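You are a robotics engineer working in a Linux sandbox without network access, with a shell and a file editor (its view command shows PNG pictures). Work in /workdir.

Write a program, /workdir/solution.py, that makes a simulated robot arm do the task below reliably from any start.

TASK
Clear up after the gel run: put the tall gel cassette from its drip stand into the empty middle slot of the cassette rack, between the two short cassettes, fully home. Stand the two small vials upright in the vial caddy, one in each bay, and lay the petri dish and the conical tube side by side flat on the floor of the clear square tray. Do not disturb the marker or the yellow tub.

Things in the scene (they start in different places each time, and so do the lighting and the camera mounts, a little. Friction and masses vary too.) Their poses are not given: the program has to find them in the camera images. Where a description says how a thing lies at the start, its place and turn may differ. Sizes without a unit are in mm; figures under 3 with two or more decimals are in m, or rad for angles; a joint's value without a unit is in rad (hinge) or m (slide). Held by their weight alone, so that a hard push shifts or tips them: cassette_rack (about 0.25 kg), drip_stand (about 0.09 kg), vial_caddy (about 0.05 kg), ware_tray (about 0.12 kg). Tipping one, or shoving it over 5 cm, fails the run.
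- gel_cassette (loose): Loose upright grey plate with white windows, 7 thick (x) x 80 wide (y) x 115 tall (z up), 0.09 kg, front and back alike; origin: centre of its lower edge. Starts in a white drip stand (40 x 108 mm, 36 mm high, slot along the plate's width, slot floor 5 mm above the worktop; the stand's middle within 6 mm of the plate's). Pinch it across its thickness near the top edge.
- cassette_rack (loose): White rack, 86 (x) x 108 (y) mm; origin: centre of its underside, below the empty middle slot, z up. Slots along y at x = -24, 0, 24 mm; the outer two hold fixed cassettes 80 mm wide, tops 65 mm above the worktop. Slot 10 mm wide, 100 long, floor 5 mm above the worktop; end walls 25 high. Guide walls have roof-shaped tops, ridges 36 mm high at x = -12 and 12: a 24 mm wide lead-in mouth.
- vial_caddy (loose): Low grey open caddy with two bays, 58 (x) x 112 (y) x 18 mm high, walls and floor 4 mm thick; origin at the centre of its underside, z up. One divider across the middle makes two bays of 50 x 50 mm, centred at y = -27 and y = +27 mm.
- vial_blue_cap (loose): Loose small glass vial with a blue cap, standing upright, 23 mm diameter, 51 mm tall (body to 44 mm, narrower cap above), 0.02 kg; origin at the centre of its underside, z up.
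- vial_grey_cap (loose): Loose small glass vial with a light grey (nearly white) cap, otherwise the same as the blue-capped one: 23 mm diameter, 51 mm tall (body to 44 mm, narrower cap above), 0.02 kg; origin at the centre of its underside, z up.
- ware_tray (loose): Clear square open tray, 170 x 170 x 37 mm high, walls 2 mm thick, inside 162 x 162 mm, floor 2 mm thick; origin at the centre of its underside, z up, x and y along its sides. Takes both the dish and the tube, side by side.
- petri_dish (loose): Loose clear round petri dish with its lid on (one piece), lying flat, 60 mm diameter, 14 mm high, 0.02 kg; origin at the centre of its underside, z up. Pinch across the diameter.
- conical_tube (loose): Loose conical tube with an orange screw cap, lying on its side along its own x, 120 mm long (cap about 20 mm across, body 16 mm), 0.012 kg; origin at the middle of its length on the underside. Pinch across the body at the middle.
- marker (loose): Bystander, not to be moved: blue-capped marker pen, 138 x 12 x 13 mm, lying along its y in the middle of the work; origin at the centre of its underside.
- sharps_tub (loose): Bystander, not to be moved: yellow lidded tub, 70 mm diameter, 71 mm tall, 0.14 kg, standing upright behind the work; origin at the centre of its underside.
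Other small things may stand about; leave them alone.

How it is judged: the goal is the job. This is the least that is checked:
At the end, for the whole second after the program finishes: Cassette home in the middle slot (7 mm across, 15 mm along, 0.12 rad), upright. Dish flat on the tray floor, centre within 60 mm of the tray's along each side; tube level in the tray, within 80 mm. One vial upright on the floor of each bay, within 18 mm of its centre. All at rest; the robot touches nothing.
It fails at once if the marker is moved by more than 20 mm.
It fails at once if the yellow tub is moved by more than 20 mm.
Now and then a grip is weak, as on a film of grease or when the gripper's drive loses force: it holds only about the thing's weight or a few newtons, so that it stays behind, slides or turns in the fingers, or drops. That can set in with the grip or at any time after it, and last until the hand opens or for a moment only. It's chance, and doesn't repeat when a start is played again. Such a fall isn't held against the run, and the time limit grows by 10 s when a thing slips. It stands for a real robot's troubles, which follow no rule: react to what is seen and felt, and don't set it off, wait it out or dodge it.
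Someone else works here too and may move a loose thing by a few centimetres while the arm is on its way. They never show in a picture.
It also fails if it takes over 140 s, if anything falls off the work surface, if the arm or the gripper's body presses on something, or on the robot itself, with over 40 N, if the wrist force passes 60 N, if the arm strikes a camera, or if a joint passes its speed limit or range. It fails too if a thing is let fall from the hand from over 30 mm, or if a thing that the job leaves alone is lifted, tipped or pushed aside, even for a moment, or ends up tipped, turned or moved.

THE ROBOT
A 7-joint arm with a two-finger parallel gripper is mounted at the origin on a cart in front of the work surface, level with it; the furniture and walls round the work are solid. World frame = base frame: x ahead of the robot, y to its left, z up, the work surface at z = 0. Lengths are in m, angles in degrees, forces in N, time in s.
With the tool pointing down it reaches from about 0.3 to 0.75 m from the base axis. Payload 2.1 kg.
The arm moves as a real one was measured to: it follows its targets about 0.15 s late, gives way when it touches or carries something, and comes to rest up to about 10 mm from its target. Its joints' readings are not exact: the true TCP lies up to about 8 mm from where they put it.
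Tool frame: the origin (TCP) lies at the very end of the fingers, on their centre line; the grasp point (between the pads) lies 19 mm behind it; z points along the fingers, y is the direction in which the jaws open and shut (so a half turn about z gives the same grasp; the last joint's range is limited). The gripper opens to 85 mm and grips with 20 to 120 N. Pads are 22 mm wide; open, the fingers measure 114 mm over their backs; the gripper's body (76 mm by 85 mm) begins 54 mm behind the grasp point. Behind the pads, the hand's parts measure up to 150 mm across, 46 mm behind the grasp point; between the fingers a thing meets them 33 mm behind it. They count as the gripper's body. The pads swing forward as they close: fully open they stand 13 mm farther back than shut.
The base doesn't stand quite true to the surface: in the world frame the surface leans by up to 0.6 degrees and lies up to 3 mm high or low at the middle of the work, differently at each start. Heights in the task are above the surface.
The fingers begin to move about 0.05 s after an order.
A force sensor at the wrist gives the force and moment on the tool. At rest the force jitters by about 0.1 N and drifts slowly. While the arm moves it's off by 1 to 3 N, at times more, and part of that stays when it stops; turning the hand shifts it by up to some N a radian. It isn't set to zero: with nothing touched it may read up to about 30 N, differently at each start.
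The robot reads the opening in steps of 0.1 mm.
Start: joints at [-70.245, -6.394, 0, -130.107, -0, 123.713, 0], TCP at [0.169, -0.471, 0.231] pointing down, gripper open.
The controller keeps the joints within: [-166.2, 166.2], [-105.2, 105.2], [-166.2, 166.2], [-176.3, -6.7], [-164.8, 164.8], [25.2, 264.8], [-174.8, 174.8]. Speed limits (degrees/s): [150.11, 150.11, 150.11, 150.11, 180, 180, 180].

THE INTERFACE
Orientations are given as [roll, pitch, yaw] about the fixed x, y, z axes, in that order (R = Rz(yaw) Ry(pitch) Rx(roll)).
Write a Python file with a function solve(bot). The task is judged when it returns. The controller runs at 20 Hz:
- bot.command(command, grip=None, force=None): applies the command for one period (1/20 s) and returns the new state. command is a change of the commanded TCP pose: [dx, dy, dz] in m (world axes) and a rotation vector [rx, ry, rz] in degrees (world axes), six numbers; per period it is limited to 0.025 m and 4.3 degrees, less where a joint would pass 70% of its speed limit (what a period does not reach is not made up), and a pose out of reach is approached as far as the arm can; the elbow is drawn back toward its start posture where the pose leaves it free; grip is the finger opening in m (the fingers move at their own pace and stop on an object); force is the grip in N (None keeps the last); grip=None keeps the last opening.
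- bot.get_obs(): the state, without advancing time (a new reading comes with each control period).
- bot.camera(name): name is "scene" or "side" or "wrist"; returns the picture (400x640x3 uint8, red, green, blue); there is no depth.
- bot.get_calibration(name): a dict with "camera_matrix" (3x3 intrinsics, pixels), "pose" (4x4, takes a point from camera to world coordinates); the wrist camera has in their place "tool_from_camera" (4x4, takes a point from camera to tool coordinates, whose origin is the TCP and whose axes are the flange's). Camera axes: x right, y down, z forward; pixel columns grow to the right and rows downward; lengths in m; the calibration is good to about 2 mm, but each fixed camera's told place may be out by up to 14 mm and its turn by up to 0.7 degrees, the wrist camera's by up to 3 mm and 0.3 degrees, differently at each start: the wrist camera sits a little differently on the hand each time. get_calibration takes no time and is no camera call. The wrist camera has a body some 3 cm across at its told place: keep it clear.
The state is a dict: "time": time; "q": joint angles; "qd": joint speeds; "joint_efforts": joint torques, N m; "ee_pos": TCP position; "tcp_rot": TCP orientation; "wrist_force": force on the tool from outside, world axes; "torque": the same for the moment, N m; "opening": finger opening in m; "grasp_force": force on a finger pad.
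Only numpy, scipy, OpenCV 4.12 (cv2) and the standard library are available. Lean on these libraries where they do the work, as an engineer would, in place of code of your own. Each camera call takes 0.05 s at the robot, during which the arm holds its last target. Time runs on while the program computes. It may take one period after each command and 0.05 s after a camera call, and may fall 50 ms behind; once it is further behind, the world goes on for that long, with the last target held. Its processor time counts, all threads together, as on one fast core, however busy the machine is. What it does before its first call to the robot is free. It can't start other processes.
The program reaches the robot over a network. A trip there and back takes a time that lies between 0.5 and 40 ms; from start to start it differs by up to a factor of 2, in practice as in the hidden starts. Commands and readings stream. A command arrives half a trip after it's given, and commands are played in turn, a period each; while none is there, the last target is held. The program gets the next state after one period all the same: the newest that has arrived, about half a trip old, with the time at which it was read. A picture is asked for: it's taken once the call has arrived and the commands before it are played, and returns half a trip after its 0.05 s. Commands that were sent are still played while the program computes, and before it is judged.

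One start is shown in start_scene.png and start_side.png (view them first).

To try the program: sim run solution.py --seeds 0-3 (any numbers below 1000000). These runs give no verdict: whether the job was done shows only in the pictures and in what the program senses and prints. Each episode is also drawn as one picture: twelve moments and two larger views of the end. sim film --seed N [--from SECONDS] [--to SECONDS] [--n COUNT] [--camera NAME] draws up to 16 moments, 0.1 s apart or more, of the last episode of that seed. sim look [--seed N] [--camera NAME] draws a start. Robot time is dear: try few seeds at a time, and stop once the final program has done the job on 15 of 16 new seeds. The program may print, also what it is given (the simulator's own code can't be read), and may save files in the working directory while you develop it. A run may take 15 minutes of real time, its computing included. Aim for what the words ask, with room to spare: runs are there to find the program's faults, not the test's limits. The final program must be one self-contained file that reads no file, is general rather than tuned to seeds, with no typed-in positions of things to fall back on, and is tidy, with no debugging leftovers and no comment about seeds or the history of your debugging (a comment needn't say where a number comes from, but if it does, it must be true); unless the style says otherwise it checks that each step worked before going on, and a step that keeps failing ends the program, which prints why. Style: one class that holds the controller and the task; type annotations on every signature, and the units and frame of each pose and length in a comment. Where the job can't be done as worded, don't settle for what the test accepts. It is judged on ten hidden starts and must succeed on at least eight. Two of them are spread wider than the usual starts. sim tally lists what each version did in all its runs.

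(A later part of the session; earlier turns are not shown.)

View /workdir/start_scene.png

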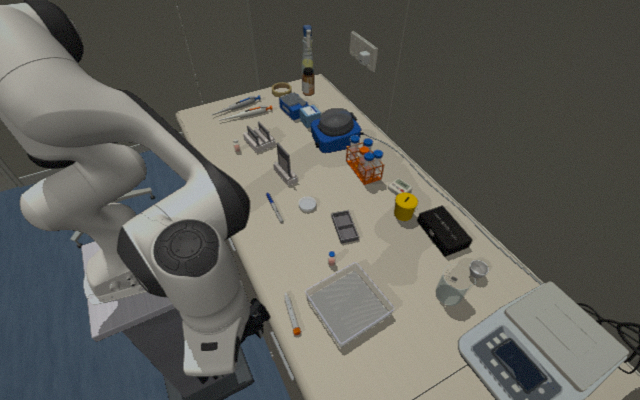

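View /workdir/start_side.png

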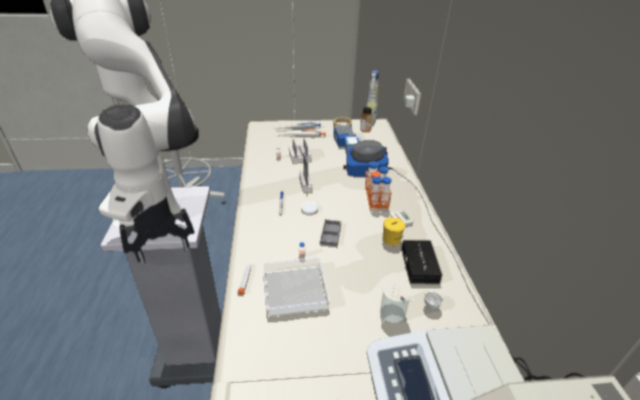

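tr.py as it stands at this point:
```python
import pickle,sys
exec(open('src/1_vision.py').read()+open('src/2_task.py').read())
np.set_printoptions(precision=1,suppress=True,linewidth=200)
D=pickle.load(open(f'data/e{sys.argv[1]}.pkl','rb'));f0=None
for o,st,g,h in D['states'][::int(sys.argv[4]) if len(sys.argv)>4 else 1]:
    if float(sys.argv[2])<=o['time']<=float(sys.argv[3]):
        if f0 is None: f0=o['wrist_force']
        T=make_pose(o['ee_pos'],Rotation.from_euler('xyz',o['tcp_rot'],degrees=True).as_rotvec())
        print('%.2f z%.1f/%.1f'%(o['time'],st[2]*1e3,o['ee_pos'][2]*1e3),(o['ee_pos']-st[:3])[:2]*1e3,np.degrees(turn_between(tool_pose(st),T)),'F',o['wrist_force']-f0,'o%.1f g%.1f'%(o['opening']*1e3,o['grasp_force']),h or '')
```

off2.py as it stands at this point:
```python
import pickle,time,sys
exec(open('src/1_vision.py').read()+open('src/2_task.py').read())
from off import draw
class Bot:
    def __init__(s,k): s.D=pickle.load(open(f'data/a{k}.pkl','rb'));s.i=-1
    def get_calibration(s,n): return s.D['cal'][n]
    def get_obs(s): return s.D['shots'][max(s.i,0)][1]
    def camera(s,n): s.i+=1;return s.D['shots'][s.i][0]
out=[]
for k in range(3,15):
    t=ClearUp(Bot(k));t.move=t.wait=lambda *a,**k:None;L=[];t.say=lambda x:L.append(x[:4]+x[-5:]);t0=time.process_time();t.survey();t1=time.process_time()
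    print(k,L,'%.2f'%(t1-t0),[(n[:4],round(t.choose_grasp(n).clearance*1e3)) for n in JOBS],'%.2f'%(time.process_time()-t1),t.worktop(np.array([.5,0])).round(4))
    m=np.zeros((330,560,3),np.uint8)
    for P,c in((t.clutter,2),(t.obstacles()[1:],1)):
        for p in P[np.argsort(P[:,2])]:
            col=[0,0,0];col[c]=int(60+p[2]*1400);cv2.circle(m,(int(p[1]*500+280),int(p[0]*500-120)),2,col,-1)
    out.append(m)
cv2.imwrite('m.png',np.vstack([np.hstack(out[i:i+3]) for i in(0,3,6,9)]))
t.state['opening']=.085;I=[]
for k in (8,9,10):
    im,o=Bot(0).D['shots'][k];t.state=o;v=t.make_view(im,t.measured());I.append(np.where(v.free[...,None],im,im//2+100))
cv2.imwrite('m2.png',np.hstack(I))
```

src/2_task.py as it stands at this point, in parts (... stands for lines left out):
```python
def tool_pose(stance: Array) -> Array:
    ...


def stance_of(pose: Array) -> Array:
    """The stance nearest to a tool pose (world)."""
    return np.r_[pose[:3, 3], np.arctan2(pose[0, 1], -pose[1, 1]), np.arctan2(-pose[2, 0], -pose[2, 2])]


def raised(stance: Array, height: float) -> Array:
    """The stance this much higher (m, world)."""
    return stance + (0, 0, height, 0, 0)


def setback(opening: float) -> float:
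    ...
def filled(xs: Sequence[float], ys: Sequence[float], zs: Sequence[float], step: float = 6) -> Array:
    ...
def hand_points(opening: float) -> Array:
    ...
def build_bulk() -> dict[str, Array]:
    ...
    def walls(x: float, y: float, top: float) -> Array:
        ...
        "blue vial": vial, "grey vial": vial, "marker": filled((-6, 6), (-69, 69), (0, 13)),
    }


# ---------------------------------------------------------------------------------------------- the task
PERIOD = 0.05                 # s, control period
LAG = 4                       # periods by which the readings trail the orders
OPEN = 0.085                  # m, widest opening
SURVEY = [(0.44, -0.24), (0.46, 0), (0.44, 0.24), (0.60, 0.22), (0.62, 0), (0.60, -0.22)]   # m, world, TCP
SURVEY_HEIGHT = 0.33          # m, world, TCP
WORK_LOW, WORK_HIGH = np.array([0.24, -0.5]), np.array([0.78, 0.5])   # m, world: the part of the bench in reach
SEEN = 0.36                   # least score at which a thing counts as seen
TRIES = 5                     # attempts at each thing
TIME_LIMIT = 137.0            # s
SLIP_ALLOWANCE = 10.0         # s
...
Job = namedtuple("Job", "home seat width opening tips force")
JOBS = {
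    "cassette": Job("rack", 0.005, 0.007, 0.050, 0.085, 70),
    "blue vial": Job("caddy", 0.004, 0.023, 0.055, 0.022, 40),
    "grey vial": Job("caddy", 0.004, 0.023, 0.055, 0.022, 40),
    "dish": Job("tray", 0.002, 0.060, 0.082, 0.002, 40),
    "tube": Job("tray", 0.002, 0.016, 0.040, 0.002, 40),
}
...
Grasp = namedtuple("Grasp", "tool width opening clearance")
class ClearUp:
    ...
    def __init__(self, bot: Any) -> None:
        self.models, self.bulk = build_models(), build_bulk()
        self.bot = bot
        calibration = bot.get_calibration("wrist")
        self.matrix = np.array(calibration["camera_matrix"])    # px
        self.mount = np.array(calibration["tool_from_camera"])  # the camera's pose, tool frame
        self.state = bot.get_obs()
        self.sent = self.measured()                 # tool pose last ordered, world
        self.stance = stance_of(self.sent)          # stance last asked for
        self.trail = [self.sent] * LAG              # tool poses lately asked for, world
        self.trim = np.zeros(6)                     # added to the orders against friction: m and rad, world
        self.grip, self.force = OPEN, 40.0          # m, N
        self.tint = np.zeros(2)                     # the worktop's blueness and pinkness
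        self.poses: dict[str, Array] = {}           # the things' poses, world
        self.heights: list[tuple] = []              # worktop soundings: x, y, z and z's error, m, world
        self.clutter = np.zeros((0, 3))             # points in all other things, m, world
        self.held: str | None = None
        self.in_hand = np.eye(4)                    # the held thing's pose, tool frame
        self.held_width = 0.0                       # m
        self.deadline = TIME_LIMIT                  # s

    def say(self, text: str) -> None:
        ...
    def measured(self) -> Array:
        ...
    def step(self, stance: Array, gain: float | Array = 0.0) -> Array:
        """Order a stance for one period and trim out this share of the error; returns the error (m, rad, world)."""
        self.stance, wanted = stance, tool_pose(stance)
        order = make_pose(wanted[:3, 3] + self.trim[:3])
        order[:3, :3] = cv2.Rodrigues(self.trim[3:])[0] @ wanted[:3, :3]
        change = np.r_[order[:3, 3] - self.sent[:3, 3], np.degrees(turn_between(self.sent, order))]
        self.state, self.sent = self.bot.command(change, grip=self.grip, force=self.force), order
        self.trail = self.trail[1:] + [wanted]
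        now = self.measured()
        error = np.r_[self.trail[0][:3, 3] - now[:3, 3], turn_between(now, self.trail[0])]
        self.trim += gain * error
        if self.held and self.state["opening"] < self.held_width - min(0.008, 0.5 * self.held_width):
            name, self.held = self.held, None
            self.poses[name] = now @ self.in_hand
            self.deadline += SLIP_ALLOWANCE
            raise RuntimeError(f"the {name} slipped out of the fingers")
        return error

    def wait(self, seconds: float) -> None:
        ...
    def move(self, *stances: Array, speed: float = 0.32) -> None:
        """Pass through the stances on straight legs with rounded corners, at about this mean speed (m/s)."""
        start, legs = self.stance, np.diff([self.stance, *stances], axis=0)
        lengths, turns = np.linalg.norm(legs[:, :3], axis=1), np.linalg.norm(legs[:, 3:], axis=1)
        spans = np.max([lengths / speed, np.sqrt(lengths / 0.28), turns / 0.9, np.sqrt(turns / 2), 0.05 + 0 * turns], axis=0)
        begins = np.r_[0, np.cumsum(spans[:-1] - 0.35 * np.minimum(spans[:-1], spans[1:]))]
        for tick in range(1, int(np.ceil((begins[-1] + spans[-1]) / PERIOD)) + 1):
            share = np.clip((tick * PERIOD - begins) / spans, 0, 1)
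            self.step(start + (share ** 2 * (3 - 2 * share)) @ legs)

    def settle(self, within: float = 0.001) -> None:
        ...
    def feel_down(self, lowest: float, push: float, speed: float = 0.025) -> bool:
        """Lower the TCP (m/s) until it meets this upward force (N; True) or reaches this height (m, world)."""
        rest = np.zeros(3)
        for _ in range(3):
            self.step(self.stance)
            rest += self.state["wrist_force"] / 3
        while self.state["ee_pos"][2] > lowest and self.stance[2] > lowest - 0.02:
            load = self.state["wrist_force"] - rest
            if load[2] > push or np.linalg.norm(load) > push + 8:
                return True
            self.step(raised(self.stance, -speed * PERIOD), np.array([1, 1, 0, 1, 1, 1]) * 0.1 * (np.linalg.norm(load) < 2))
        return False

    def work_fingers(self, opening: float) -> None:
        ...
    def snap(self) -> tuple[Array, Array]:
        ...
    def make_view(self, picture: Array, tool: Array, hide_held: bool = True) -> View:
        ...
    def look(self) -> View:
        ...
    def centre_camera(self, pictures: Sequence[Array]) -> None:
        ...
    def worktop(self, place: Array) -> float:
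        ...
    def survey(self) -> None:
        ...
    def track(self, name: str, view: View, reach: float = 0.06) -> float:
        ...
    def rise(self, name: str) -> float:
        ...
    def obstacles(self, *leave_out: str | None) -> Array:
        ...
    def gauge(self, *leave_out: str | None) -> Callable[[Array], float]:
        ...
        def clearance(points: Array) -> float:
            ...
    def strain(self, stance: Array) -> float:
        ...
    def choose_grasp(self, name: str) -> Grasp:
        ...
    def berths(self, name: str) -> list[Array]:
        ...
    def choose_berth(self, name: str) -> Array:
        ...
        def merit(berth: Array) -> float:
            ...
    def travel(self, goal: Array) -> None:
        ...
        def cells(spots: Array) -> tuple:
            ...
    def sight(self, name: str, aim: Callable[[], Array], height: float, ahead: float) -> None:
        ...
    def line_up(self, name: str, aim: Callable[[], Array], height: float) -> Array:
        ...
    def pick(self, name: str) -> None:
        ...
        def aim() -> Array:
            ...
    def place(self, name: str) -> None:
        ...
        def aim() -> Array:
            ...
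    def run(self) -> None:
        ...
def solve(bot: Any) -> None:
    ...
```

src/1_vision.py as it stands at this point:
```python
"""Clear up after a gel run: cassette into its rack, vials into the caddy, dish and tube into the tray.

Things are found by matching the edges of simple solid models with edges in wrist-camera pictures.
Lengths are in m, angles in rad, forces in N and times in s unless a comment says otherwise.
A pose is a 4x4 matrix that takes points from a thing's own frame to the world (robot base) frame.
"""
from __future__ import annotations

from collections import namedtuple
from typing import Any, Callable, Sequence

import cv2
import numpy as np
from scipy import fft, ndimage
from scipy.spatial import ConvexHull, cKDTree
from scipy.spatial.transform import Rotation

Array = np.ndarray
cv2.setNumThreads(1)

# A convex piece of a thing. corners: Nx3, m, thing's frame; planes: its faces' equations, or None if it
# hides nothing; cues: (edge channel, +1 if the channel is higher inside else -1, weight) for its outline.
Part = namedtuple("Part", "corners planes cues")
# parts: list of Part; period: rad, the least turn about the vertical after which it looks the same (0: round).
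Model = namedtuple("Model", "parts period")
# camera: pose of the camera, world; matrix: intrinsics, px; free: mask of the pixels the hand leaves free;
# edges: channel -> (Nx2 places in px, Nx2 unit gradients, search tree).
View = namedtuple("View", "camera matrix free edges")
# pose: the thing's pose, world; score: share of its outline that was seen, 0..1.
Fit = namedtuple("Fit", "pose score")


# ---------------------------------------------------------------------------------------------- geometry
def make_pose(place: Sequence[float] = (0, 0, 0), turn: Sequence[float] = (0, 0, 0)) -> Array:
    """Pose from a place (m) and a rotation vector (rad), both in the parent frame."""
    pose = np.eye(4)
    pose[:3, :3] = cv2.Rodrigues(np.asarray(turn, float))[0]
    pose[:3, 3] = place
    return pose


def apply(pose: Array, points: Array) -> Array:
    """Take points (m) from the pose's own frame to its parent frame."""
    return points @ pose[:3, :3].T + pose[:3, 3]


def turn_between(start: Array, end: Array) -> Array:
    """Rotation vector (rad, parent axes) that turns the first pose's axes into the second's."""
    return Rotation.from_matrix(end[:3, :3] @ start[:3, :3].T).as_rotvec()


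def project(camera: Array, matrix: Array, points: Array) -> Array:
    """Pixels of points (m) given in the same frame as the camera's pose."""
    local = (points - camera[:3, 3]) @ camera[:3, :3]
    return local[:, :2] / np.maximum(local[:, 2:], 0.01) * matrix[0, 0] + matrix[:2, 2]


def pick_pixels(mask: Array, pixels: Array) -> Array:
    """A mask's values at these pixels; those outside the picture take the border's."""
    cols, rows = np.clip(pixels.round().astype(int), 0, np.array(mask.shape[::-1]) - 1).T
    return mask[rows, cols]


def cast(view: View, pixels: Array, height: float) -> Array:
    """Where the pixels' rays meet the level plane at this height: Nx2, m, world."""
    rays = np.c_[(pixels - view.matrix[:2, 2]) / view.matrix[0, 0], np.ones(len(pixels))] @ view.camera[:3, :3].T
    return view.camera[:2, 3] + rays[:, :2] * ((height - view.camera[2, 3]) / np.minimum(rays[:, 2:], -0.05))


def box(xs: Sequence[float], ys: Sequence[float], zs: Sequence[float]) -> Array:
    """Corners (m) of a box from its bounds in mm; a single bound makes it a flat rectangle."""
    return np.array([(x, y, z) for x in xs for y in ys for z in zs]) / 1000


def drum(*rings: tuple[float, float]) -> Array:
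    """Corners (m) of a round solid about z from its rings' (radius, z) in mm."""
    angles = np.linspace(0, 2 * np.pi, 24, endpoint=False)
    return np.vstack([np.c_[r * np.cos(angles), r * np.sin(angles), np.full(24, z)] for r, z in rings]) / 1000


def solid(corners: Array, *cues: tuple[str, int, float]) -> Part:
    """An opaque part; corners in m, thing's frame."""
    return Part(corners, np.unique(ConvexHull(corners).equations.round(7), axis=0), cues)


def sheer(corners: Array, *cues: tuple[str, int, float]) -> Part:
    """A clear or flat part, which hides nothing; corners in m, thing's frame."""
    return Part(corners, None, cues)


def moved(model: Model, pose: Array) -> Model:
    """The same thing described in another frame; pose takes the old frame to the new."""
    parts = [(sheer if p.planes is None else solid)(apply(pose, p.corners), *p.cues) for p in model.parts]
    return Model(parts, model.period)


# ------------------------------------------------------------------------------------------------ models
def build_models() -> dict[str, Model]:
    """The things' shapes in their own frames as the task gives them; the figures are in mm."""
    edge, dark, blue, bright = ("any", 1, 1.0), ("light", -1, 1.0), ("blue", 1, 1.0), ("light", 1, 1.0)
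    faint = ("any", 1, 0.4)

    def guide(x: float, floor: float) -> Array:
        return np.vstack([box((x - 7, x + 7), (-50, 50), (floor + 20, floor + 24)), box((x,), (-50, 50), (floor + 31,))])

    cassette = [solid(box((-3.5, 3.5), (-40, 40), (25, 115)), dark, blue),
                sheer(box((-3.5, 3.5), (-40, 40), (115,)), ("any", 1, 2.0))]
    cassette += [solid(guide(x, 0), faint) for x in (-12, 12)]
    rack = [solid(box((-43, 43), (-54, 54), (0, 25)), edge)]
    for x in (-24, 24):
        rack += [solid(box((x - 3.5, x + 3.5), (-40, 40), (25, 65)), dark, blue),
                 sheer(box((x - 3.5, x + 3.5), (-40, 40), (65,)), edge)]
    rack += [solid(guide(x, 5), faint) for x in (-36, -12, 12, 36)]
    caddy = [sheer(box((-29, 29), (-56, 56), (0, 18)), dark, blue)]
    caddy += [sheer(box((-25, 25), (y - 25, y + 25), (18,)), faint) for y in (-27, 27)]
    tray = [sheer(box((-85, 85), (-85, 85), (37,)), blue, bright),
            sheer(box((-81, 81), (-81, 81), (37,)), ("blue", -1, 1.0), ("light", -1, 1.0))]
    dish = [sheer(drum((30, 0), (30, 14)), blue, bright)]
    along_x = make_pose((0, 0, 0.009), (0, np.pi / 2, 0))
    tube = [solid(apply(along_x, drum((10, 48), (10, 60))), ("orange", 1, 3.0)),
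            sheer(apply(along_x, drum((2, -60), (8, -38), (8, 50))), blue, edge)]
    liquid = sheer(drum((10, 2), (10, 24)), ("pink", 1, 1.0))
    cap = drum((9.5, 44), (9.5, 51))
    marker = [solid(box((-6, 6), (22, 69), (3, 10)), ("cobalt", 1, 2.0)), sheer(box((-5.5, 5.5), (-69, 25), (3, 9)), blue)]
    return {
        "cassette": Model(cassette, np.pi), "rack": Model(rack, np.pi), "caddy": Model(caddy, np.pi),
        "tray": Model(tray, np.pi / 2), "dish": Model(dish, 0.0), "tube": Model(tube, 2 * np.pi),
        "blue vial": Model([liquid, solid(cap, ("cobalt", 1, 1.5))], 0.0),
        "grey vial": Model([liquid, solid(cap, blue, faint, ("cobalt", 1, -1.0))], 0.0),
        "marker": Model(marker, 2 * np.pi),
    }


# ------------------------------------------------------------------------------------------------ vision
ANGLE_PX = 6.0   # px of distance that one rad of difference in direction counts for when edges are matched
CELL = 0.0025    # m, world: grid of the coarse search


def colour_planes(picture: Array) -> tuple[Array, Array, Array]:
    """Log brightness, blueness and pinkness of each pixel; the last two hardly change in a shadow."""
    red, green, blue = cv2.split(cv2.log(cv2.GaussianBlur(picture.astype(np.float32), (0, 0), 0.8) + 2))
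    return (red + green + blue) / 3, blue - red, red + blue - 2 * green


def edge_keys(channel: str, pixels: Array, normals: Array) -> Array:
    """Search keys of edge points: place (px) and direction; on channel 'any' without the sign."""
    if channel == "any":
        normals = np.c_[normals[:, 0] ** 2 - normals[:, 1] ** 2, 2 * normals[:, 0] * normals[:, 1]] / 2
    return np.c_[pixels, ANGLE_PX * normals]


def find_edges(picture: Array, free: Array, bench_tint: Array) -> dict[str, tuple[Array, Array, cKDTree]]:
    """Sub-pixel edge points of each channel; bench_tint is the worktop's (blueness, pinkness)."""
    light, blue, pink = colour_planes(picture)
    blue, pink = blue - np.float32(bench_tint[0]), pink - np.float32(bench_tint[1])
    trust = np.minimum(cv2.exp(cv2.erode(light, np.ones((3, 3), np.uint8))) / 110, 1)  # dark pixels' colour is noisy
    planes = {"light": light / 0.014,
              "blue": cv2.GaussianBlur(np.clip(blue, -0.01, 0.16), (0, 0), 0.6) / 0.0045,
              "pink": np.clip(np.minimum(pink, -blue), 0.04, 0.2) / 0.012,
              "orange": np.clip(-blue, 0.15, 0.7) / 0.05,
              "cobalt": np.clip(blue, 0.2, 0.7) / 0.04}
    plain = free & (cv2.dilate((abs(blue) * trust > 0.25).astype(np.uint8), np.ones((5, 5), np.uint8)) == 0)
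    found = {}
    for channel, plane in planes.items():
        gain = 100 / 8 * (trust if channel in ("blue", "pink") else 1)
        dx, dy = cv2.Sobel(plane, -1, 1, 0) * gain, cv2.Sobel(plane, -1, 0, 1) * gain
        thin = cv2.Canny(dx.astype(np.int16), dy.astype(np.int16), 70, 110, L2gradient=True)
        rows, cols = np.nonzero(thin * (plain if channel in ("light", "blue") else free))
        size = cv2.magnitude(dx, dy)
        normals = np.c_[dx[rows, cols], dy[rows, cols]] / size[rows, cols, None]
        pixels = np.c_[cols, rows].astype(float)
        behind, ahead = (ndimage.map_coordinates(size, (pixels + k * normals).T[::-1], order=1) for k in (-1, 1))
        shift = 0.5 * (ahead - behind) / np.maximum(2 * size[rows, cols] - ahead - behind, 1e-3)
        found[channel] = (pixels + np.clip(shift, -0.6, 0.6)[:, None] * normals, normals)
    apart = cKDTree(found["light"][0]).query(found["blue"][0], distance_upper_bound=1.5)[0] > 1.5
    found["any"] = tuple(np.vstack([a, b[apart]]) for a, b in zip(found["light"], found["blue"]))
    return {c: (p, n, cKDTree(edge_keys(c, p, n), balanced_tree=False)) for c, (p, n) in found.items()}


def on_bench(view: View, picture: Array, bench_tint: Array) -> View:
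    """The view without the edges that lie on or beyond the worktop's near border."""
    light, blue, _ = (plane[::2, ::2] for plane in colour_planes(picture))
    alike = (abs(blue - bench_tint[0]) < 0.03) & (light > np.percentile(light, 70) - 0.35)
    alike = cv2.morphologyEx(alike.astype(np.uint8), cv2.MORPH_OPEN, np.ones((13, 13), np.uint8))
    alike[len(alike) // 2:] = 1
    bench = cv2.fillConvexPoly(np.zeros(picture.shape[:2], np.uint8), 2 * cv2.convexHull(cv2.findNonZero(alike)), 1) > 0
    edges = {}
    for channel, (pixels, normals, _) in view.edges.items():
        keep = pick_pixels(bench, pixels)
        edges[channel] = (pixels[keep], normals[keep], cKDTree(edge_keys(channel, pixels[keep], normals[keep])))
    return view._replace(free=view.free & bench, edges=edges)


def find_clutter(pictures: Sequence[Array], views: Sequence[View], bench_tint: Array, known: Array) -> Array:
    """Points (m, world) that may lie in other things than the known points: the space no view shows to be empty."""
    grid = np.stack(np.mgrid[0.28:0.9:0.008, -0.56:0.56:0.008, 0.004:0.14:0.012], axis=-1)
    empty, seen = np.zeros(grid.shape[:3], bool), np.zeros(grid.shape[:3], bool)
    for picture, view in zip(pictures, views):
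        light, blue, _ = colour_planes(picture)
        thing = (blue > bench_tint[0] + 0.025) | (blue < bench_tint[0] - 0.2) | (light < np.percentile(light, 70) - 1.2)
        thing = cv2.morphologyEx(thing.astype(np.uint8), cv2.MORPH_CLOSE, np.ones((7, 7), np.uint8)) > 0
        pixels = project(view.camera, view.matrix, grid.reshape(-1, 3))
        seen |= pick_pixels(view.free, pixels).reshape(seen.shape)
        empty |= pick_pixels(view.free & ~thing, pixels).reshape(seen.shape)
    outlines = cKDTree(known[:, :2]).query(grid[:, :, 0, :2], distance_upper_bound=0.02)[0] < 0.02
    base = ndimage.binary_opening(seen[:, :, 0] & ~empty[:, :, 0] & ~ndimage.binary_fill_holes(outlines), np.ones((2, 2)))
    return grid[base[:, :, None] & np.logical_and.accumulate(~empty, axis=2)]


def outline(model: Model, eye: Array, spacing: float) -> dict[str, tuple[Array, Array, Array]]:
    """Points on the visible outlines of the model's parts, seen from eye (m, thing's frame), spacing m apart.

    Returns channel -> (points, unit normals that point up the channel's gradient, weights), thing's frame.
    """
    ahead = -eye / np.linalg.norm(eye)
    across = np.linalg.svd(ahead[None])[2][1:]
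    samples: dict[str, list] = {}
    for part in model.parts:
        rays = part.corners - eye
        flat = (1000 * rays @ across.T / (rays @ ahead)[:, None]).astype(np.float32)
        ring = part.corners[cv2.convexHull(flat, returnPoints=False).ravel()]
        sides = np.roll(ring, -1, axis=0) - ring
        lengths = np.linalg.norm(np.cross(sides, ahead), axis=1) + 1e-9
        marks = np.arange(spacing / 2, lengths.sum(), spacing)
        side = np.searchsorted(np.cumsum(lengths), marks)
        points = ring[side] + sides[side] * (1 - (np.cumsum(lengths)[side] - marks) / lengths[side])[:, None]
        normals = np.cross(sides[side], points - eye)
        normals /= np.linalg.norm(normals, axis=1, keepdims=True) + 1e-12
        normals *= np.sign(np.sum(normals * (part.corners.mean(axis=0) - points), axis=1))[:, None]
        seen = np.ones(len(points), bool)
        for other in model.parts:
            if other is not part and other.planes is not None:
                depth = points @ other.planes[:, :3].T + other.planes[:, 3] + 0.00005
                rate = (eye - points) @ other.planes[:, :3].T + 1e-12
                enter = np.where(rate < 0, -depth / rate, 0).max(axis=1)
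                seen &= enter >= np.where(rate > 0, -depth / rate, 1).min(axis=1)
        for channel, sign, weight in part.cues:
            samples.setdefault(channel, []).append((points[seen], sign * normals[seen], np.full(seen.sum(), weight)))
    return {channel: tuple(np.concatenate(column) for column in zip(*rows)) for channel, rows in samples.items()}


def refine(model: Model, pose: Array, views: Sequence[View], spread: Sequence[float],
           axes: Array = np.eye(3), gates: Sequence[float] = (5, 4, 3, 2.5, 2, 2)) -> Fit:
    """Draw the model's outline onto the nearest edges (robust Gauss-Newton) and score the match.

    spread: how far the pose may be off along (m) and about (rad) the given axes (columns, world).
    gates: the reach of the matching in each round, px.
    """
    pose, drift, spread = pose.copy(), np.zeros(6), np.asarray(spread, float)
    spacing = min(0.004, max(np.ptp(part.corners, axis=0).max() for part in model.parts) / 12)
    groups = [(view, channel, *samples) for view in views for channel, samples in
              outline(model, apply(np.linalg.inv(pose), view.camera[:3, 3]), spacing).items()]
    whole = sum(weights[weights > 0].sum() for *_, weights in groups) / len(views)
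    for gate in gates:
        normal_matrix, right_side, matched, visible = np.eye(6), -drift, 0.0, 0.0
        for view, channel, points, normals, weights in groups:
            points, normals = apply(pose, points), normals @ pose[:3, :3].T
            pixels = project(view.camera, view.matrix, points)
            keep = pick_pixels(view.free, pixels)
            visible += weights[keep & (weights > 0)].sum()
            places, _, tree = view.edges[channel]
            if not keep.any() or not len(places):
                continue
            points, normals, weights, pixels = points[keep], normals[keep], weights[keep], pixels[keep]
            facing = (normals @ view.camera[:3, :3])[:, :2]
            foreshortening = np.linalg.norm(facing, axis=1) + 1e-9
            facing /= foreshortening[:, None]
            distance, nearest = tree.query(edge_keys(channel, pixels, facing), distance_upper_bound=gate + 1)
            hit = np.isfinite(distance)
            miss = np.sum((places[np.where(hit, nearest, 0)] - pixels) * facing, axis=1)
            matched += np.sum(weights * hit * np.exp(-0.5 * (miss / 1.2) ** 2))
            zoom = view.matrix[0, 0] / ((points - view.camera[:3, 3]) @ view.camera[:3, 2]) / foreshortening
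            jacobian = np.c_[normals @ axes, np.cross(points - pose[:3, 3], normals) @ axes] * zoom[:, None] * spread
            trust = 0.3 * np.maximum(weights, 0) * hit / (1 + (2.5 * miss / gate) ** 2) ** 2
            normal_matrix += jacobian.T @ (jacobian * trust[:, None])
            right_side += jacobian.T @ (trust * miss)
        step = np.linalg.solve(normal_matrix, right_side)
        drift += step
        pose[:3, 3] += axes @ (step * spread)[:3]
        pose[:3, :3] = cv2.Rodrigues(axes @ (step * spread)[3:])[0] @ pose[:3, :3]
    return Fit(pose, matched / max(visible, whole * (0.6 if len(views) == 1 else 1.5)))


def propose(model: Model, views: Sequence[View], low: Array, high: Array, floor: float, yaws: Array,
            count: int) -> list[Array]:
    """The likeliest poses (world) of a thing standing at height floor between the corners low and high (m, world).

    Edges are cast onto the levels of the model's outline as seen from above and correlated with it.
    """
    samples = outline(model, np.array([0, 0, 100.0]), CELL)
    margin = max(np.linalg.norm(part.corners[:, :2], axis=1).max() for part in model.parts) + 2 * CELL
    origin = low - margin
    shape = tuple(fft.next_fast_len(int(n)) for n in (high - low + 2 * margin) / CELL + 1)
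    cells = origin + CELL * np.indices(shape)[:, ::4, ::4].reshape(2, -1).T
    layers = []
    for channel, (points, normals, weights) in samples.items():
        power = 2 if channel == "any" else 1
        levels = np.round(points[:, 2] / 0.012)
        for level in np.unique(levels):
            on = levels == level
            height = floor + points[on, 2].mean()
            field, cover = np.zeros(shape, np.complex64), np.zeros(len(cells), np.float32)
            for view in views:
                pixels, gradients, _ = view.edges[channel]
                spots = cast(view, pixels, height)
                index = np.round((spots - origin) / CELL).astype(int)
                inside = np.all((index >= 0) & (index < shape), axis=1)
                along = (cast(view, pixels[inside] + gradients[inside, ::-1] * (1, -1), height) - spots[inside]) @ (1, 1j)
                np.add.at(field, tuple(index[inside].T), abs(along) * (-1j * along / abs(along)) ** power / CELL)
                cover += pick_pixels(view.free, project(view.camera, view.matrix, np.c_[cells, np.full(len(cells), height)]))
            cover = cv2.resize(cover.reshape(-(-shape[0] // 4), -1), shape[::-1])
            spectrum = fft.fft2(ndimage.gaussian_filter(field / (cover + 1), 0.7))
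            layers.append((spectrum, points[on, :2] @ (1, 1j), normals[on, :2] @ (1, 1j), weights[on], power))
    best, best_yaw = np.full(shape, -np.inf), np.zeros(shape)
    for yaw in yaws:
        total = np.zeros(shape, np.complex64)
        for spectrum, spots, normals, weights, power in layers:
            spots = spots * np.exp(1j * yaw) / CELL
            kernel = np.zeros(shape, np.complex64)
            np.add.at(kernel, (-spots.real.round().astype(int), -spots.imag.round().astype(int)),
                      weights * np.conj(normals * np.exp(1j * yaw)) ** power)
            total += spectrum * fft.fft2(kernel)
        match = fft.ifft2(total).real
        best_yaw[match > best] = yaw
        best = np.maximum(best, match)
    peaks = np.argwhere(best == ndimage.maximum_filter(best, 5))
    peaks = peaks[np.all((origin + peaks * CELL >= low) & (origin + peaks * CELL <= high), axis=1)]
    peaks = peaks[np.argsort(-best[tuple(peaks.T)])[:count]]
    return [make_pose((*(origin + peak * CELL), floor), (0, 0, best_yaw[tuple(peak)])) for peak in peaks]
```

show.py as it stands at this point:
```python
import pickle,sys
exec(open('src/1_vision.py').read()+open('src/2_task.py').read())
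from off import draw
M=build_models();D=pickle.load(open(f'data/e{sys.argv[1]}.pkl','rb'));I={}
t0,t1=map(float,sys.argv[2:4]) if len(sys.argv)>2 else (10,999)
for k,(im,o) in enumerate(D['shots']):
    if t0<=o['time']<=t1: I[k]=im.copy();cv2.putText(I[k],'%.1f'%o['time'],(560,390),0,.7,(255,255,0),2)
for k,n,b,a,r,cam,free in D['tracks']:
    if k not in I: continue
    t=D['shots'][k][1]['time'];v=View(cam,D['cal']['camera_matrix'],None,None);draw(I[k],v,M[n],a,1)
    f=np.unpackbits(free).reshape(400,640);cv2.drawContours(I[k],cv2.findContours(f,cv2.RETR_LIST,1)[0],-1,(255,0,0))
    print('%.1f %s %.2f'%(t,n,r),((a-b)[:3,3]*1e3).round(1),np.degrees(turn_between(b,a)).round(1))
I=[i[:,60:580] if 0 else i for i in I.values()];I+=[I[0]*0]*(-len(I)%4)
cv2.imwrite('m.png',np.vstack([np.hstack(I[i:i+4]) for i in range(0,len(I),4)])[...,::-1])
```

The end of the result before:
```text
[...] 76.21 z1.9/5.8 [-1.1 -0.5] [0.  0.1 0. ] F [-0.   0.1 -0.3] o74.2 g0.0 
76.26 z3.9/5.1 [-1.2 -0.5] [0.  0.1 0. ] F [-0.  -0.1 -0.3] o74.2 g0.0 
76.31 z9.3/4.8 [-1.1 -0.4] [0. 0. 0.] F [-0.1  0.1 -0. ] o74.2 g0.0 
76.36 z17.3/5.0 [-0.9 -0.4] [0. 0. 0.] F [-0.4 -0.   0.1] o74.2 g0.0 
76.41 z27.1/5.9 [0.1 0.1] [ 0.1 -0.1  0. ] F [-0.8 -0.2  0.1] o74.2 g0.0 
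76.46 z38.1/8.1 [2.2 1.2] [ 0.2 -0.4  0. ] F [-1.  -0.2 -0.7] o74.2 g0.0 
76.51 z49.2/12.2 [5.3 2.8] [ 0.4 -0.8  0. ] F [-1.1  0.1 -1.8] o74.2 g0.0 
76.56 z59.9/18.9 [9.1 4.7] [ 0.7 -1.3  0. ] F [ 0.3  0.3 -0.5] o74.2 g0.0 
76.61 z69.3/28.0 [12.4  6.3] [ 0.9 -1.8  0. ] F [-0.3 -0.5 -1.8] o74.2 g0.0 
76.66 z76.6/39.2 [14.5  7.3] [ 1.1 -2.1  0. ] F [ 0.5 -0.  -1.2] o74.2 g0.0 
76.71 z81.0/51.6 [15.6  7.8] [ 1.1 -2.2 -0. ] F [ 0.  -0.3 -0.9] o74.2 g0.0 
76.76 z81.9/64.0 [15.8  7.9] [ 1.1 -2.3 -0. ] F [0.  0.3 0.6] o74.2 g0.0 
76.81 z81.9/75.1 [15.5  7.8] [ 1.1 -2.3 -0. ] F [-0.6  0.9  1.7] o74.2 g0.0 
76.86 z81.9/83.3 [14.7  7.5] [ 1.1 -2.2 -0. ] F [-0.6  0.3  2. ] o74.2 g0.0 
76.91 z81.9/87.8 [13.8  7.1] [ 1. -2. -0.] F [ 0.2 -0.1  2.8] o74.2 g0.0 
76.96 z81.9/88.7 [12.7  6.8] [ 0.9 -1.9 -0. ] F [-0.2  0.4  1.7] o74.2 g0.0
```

```bash
cd /workdir; cat > ident.py <<'E'
import pickle,sys
exec(open('src/1_vision.py').read())
np.set_printoptions(precision=3,suppress=True,linewidth=200)
DH=[(0,.333,0),(0,0,-1),(0,.316,1),(.0825,0,1),(-.0825,.384,-1),(0,0,1),(.088,0,1)]
def frames(q):
    T=np.eye(4);F=[]
    for (a,d,al),t in zip(DH,q):
        T=T@make_pose((a,0,0),(al*np.pi/2,0,0))@make_pose((0,0,d),(0,0,t));F.append(T)
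    return F
def jac(q,p): return np.array([np.r_[np.cross(F[:3,2],p-F[:3,3]),F[:3,2]] for F in frames(q)]).T
def data(k):
    L=pickle.load(open(f'data/a{k}.pkl','rb'))['log']
    t=np.array([l[2]['time'] for l in L]);q=np.radians([l[2]['q'] for l in L])
    e=np.array([np.r_[p-s['ee_pos'],(Rotation.from_quat(r)*Rotation.from_euler('xyz',s['tcp_rot'],degrees=True).inv()).as_rotvec()] for p,r,s in L])
    J=np.array([jac(qq,l[2]['ee_pos']) for qq,l in zip(q,L)]);return t,q,e,J,L
if __name__=='__main__':
  t,q,e,J,L=data(0)
  print(np.linalg.inv(frames(q[50])[-1])@np.r_[L[50][2]['ee_pos'],1])
  v=np.gradient(q,t,axis=0);a=np.gradient(v,t,axis=0)
  W=np.array([1,1,1,.3,.3,.3])
  for w in (.0001,.0003,.001,.003,.01):
    s=np.zeros_like(q)
    for i in range(1,len(q)):
        dq=q[i]-q[i-1];s[i]=s[i-1]+(np.sign(dq)-s[i-1])*(1-np.exp(-abs(dq)/w))
    A=np.concatenate([J*x[:,None,:] for x in (v,a,s,np.ones_like(q))],2)*W[:,None];b=e*W
    x=np.linalg.lstsq(A[45:].reshape(-1,28),b[45:].ravel(),rcond=None)[0];r=(A@x-b)[45:]
    print(w,r.std(0)*1e3);print(x.reshape(4,7)*np.array([1,1,57.3,57.3])[:,None])
  print(np.degrees(q[130:200]))
E
python3 ident.py
```

```text
[ 0.   -0.    0.28  1.  ]
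0.0001 [3.488 2.086 2.523 2.415 3.055 2.803]
[[ 0.135  0.174  0.133  0.165  0.162  0.189  0.204]
 [ 0.014  0.018  0.013  0.012  0.007  0.017  0.014]
 [ 0.128  0.403  0.178  0.219  0.418  0.707  0.422]
 [-0.023 -0.448  0.086 -0.266  0.17   0.07  -0.085]]
0.0003 [3.276 2.024 2.583 2.273 2.791 2.753]
[[ 0.136  0.167  0.132  0.16   0.133  0.181  0.203]
 [ 0.014  0.018  0.013  0.012  0.008  0.017  0.014]
 [ 0.118  0.481  0.169  0.27   0.62   0.782  0.441]
 [-0.161 -0.44   0.223 -0.269  0.132  0.093 -0.068]]
0.001 [3.304 2.049 2.576 2.452 2.692 2.762]
[[ 0.139  0.169  0.132  0.16   0.174  0.187  0.205]
 [ 0.014  0.018  0.013  0.012  0.007  0.018  0.014]
 [ 0.089  0.434  0.161  0.244  0.362  0.65   0.39 ]
 [-0.089 -0.445  0.151 -0.288  0.137  0.133 -0.063]]
0.003 [3.464 2.097 2.591 2.626 2.689 2.755]
[[ 0.14   0.174  0.131  0.164  0.218  0.199  0.206]
 [ 0.014  0.019  0.013  0.013  0.006  0.019  0.014]
 [ 0.066  0.349  0.168  0.203  0.072  0.522  0.371]
 [ 0.234 -0.463 -0.166 -0.311  0.175  0.139 -0.06 ]]
0.01 [3.581 2.141 2.602 2.636 2.668 2.754]
[[ 0.145  0.177  0.133  0.166  0.245  0.208  0.206]
 [ 0.014  0.02   0.013  0.014  0.006  0.02   0.014]
 [ 0.027  0.328  0.15   0.196 -0.134  0.446  0.409]
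 [ 0.648 -0.468 -0.585 -0.321  0.184  0.124 -0.045]]
[[   9.777  -12.49    19.577 -128.518    5.316  116.891   25.981]
 [   9.979  -12.386   19.259 -128.422    5.131  116.889   25.98 ]
 [  10.106  -12.137   18.839 -128.134    4.803  116.888   25.978]
 [  10.138  -11.667   18.294 -127.582    4.345  116.89    25.982]
 [  10.137  -10.909   17.569 -126.723    3.778  116.887   25.968]
 [  10.137   -9.839   16.683 -125.545    3.151  116.888   25.777]
 [  10.137   -8.451   15.691 -124.074    2.531  116.888   25.368]
 [  10.132   -6.799   14.657 -122.344    1.94   116.889   24.817]
 [  10.102   -4.937   13.665 -120.42     1.402  116.891   24.185]
 [  10.023   -2.955   12.764 -118.366    0.925  116.888   23.519]
 [   9.919   -0.941   11.984 -116.274    0.518  116.889   22.867]
 [   9.827    1.011   11.313 -114.225    0.188  116.888   22.266]
 [   9.773    2.8     10.755 -112.325   -0.067  116.872   21.746]
 [   9.759    4.342   10.314 -110.656   -0.238  116.714   21.331]
 [   9.759    5.552   10.043 -109.301   -0.337  116.419   21.049]
 [   9.759    6.388    9.935 -108.331   -0.372  116.071   20.899]
 [   9.775    6.855    9.931 -107.731   -0.38   115.736   20.854]
 [   9.831    7.023    9.928 -107.417   -0.378  115.447   20.857]
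 [   9.909    7.028    9.93  -107.254   -0.38   115.21    20.853]
 [   9.991    7.029    9.927 -107.121   -0.379  115.022   20.856]
 [  10.069    7.029    9.915 -107.032   -0.379  114.904   20.855]
 [  10.157    7.028    9.854 -106.991   -0.379  114.841   20.856]
 [  10.264    7.03     9.746 -106.988   -0.376  114.815   20.855]
 [  10.377    7.029    9.608 -106.989   -0.381  114.795   20.856]
 [  10.496    7.026    9.46  -106.987   -0.377  114.786   20.858]
 [  10.627    7.03     9.305 -106.986   -0.379  114.782   20.857]
 [  10.763    7.03     9.156 -106.99    -0.379  114.782   20.857]
 [  11.093    7.03     8.823 -106.987   -0.38   114.786   20.856]
 [  11.204    7.028    8.717 -106.991   -0.38   114.784   20.857]
 [  11.282    7.029    8.611 -106.99    -0.379  114.782   20.843]
 [  11.333    7.029    8.445 -106.99    -0.379  114.764   20.738]
 [  11.336    7.03     8.158 -106.988   -0.38   114.721   20.475]
 [  11.338    7.028    7.66  -106.988   -0.376  114.662   20.007]
 [  11.327    7.03     6.942 -106.99    -0.378  114.583   19.32 ]
 [  11.21     7.019    6.109 -107.001   -0.381  114.493   18.432]
 [  10.899    6.956    5.27  -107.081   -0.377  114.429   17.357]
 [  10.414    6.832    4.447 -107.248   -0.379  114.401   16.127]
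 [   9.798    6.642    3.636 -107.494   -0.381  114.396   14.775]
 [   9.096    6.407    2.843 -107.775   -0.377  114.395   13.347]
 [   8.354    6.152    2.072 -108.065   -0.38   114.398   11.885]
 [   7.592    5.901    1.326 -108.338   -0.379  114.399   10.411]
 [   6.839    5.679    0.618 -108.575   -0.378  114.398    8.967]
 [   6.108    5.5     -0.053 -108.756   -0.379  114.398    7.567]
 [   5.41     5.383   -0.672 -108.875   -0.38   114.399    6.234]
 [   4.755    5.324   -1.235 -108.929   -0.378  114.4      4.993]
 [   4.157    5.319   -1.725 -108.936   -0.377  114.397    3.864]
 [   3.622    5.318   -2.135 -108.935   -0.381  114.396    2.87 ]
 [   3.174    5.318   -2.454 -108.937   -0.376  114.4      2.043]
 [   2.821    5.313   -2.666 -108.937   -0.379  114.397    1.404]
 [   2.585    5.316   -2.766 -108.937   -0.378  114.397    0.986]
 [   2.485    5.317   -2.778 -108.934   -0.379  114.397    0.784]
 [   2.485    5.319   -2.751 -108.935   -0.377  114.399    0.731]
 [   2.483    5.321   -2.692 -108.938   -0.381  114.399    0.732]
 [   2.484    5.315   -2.638 -108.935   -0.379  114.397    0.729]
 [   2.485    5.319   -2.609 -108.937   -0.377  114.398    0.731]
 [   2.481    5.32    -2.595 -108.936   -0.378  114.396    0.731]
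 [   2.484    5.317   -2.594 -108.936   -0.378  114.397    0.731]
 [   2.485    5.316   -2.594 -108.939   -0.379  114.4      0.734]
 [   2.485    5.32    -2.597 -108.937   -0.379  114.394    0.732]
 [   2.484    5.315   -2.594 -108.939   -0.38   114.398    0.733]
 [   2.485    5.316   -2.594 -108.937   -0.377  114.396    0.733]
 [   2.483    5.318   -2.592 -108.936   -0.379  114.401    0.73 ]
 [   2.482    5.316   -2.578 -108.937   -0.378  114.397    0.732]
 [   2.483    5.317   -2.575 -108.938   -0.379  114.395    0.734]
 [   2.479    5.318   -2.572 -108.937   -0.378  114.397    0.723]
 [   2.425    5.317   -2.571 -108.937   -0.377  114.398    0.653]
 [   2.226    5.318   -2.577 -108.937   -0.377  114.399    0.44 ]
 [   1.864    5.317   -2.662 -108.938   -0.379  114.398    0.013]
 [   1.362    5.315   -2.896 -108.95    -0.379  114.398   -0.667]
 [   0.733    5.315   -3.285 -108.97    -0.377  114.398   -1.596]]
```

```bash
cd /workdir; python3 - <<'E'
s=open('src/2_task.py').read()
a=s.index("    def step(");b=s.index("        if self.held and self.state")
s=s[:a]+'''    def step(self, stance: Array, gain: float = 0.0) -> Array:
        """Order a stance for one period and trim out this share of the error across the path.

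        The order leads the stance by what the joints' friction and unequal lags would cost.
        Returns the error (m, rad, world).
        """
        self.stance, wanted = stance, tool_pose(stance)
        jacobian = arm_jacobian(np.radians(self.state["q"]), self.state["ee_pos"])
        inverse = jacobian.T @ np.linalg.inv(jacobian @ jacobian.T + 1e-4 * np.eye(6))
        advance = inverse @ twist_between(self.trail[-1], wanted)
        creep = advance + inverse @ self.nudge
        self.heading += (np.sign(creep) - self.heading) * (1 - np.exp(-abs(creep) / WIDTH))
        lead = self.trim + jacobian @ (STICTION * self.heading + EXTRA_LAG * advance / PERIOD)
        order = make_pose(wanted[:3, 3] + lead[:3])
        order[:3, :3] = cv2.Rodrigues(lead[3:])[0] @ wanted[:3, :3]
        change = twist_between(self.sent, order) * np.repeat((1, 180 / np.pi), 3)
        self.state, self.sent = self.bot.command(change, grip=self.grip, force=self.force), order
        self.trail = self.trail[1:] + [wanted]
        now = self.measured()
        error, path = twist_between(now, self.trail[-LAG]), twist_between(self.trail[0], wanted)
        weighted = path * (1, 1, 1, 0.02, 0.02, 0.02)
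        self.nudge = gain * (error - path * (weighted @ error) / (weighted @ path + 1e-8))
        self.trim += self.nudge
'''+s[b:]
s=s.replace("self.trail = [self.sent] * LAG  ","self.trail = [self.sent] * 2 * LAG  ")
s=s.replace("        self.grip, self.force = OPEN","""        self.nudge = np.zeros(6)                    # the trim's last change
        self.heading = np.zeros(7)                  # which way each joint last moved, -1..1
        self.grip, self.force = OPEN""")
s=s.replace("OPEN = 0.085 ","""STICTION = np.radians([0.1, 0.42, 0.15, 0.24, 0.4, 0.7, 0.4])    # rad by which each joint stops short
EXTRA_LAG = np.array([-0.025, 0.007, -0.025, 0, 0, 0.02, 0.04])   # s by which each joint trails the others
WIDTH = 0.0005
GM = 0.08
OPEN = 0.085 """)
s=s.replace("def raised(",'''def arm_jacobian(joints: Array, tcp: Array) -> Array:
    """The TCP's twist (m, rad, world) per rad of each joint; joints in rad, tcp in m, world."""
    links = [(0, 0.333, 0), (0, 0, -1), (0, 0.316, 1), (0.0825, 0, 1), (-0.0825, 0.384, -1), (0, 0, 1), (0.088, 0, 1)]
    frame, frames = np.eye(4), []
    for (length, offset, quarter_turns), angle in zip(links, joints):   # modified Denavit-Hartenberg, m
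        frame = frame @ make_pose((length, 0, 0), (quarter_turns * np.pi / 2, 0, 0)) @ make_pose((0, 0, offset), (0, 0, angle))
        frames.append(frame)
    axes, origins = np.array(frames)[:, :3, 2], np.array(frames)[:, :3, 3]
    return np.c_[np.cross(axes, tcp - origins), axes].T


def raised(''')
s=s.replace("self.step(start + (share ** 2 * (3 - 2 * share)) @ legs)","self.step(start + (share ** 2 * (3 - 2 * share)) @ legs, GM * (speed < 0.2))")
s=s.replace("np.array([1, 1, 0, 1, 1, 1]) * 0.1 *","0.1 *")
open('src/2_task.py','w').write(s)
s=open('src/1_vision.py').read()
a=s.index("def turn_between");b=s.index("def project")
s=s[:a]+'''def twist_between(start: Array, end: Array) -> Array:
    """The shift (m) and rotation vector (rad), parent axes, that take the first pose to the second."""
    return np.r_[end[:3, 3] - start[:3, 3], Rotation.from_matrix(end[:3, :3] @ start[:3, :3].T).as_rotvec()]


'''+s[b:]
open('src/1_vision.py','w').write(s)
E
sed -i 's/turn_between(\(tool_pose(st),T\))/twist_between(\1)[3:]/' tr.py; sed -i 's/turn_between(b,a)/twist_between(b,a)[3:]/' show.py
cat > src/mt.py <<'E'

def solve(bot):
    global GM,STICTION,EXTRA_LAG
    import pickle
    np.set_printoptions(precision=1,suppress=True,linewidth=200)
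    t=ClearUp(bot);L=[];step=t.step
    def st(s,g=0.0):
        e=step(s,g);L.append((t.state,s,t.sent));return e
    t.step=st;S0=STICTION.copy()
    def rep(tag,n):
        E=np.array([twist_between(tool_pose(s),make_pose(o['ee_pos'],Rotation.from_euler('xyz',o['tcp_rot'],degrees=True).as_rotvec())) for o,s,_ in L[n:]])
        k=np.argmax(np.linalg.norm(E[:,:2],axis=1));print(tag,len(E),'max',E[k,:2]*1e3,np.degrees(E[k,3:]),'at',k,'end',E[-1,:3]*1e3,np.degrees(E[-1,3:]))
    for P in ([.4,-.2,.16,0,0],[.62,.05,.17,1.2,0]):
        P=np.array(P);t.move(raised(P,.08));n=len(L);t.settle();rep('settle',n)
        for k,gm,sp in((1,0,.15),(1,.08,.15),(1.25,.08,.15),(1,.08,.05)):
            STICTION=S0*k;GM=gm;print(k,gm,sp)
            for z in(0,.08):
                n=len(L);t.move(raised(P,z),speed=sp);t.wait(.2);rep(' mv',n);n=len(L);t.settle();rep('   settle',n)
    pickle.dump(L,open('/workdir/data/mt.pkl','wb'))
E
cat src/1_vision.py src/2_task.py src/mt.py > mt.py; sim run mt.py --seeds 3
```

```text
seed 3: ran (40.11 s)
  peaks (forces smoothed over 0.04 s; joint_speed as a share of its limit): {'wrist_N': 3.24, 'joint_speed': 0.3}
  printed:
    settle 24 max [-6.1  0.4] [-0.7  0.2 -2.3] at 0 end [ 0.8 -2.2  0.8] [ 0.1 -0.3  0.2]
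    1 0 0.15
     mv 15 max [-3.6  0.5] [1.1 1.4 0.6] at 12 end [-2.8  0.8 -6.4] [1.2 1.5 0.6]
       settle 24 max [-6.1  0.6] [ 0.2  0.4 -0.5] at 20 end [-3.2  0.6 -2.6] [-0.  -0.1 -0.4]
     mv 15 max [ 7.8 -3.7] [-0.7 -1.3 -0.2] at 9 end [ 4.8 -1.5  9.5] [-1.1 -1.9 -0.1]
       settle 24 max [ 5.  -0.4] [-0.2 -0.2  0.3] at 20 end [ 1.3 -0.8  2.1] [0.2 0.3 0. ]
    1 0.08 0.15
     mv 15 max [-5.7  3.7] [0.6 1.1 0.3] at 10 end [-3.9  2.6 -7.9] [0.6 1.1 0.3]
       settle 24 max [-4.2  3.5] [ 0.2  0.4 -0. ] at 20 end [-2.1  1.  -0.1] [ 0.  -0.  -0.2]
     mv 15 max [ 7.5 -3.5] [-0.5 -0.7 -0.1] at 9 end [ 0.7 -0.5  8.2] [-0.6 -0.8 -0.1]
       settle 15 max [-3.6  1.7] [-0.2 -0.1 -0.1] at 8 end [-0.5  0.1 -0.7] [ 0.   0.2 -0.1]
    1.25 0.08 0.15
     mv 15 max [-0.9  1.8] [0.4 0.9 0.2] at 11 end [ 0.4 -0.4 -9.4] [0.3 0.7 0.1]
       settle 17 max [ 3.6 -2.6] [-0.1 -0.1 -0. ] at 5 end [0.2 0.4 0. ] [-0.   0.   0.2]
     mv 15 max [ 2.9 -2.6] [-0.3 -0.5 -0.1] at 8 end [-0.5  1.3 12.7] [-0.5 -0.9  0.2]
       settle 24 max [ 4.6 -1.3] [-0.1 -0.2  0.2] at 19 end [ 1.7  1.1 -2.7] [0.2 0.3 0.3]
    1 0.08 0.05
     mv 36 max [-4.4  2. ] [ 0.4  0.6 -0. ] at 11 end [-0.4 -0.  -2. ] [0.1 0.1 0.1]
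       settle 24 max [ 3.1 -1.5] [-0.2 -0.4  0. ] at 13 end [ 0.3 -0.1 -1.4] [-0. -0. -0.]
     mv 36 max [ 3.3 -1.7] [-0.5 -0.8  0. ] at 8 end [-0.8  0.3  2.3] [-0.   0.1  0. ]
       settle 24 max [-3.4  1.5] [0.2 0.6 0. ] at 14 end [-0.7  0.2  0.7] [0.1 0.3 0. ]
    settle 24 max [-6.8 -0.6] [ 0.3 -1.  -3.2] at 0 end [ 1.2 -5.3  1.5] [-0.5 -0.1 -0.2]
    1 0 0.15
     mv 15 max [ 1.2 -6.3] [-0.5  0.  -0.3] at 0 end [-0.9 -2.4 -9.4] [-0.2  1.7 -0. ]
       settle 24 max [-6.9 -3.6] [-0.1  0.7 -0.2] at 20 end [-4.9  0.5 -5.8] [-0.   0.2  0.2]
     mv 15 max [7.6 1.1] [ 0.  -1.7  0.1] at 7 end [ 3.7  1.8 12.2] [ 0.1 -2.1 -0. ]
       settle 24 max [5.  4.7] [ 0.1 -0.6  0.4] at 19 end [ 2.5 -2.7  5.4] [-0.1 -0.  -0.3]
    1 0.08 0.15
     mv 15 max [-5.5  2.5] [-0.1  1.5  0.3] at 8 end [ -1.7  -2.9 -10.5] [-0.1  1.  -0.2]
       settle 24 max [2.1 4.1] [-0.  -0.3  0.3] at 13 end [-2.7 -1.5 -2.5] [ 0.   0.4 -0.1]
     mv 15 max [3.1 2.6] [ 0.1 -0.9  0.2] at 7 end [-3.1 -0.9  6.8] [-0.  -0.6 -0. ]
       settle 24 max [-5.3 -1.2] [-0.1  0.4 -0.1] at 4 end [ 1.4  0.6 -0.5] [ 0.1 -0.2  0.1]
    1.25 0.08 0.15
     mv 15 max [4.3 1.3] [0.  0.5 0.1] at 14 end [ 4.3  1.3 -4.5] [0.  0.5 0.1]
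       settle 24 max [7.8 1.7] [ 0.1 -0.7  0.2] at 4 end [ 0.3  2.4 -0.9] [-0.   0.1  0.3]
     mv 15 max [-5.9  1.6] [ 0.2 -0.5  0.1] at 14 end [-5.9  1.6  5.5] [ 0.2 -0.5  0.1]
       settle 24 max [-8.6  1.8] [0.1 0.8 0.1] at 4 end [ 0.5  2.3 -0.3] [ 0.1 -0.1  0.1]
    1 0.08 0.05
     mv 36 max [ 0.8 -2.8] [ 0.   0.  -0.4] at 4 end [-0.5 -0.5  0.6] [ 0.  0. -0.]
       settle 5 max [-0.3 -0.5] [ 0.  0. -0.] at 1 end [-0.3 -0.5  0.7] [ 0. -0. -0.]
     mv 36 max [7.4 0.2] [ 0.2 -1.5 -0. ] at 9 end [-0.4  0.1  5.8] [0.1 0.1 0. ]
       settle 24 max [-5.  -0.3] [-0.   1.3  0. ] at 13 end [2.6 0.3 4.9] [ 0.1 -0.3  0. ]
seed 3 drawn, picture: /workdir/pics/film_19_3.png
1 run
```

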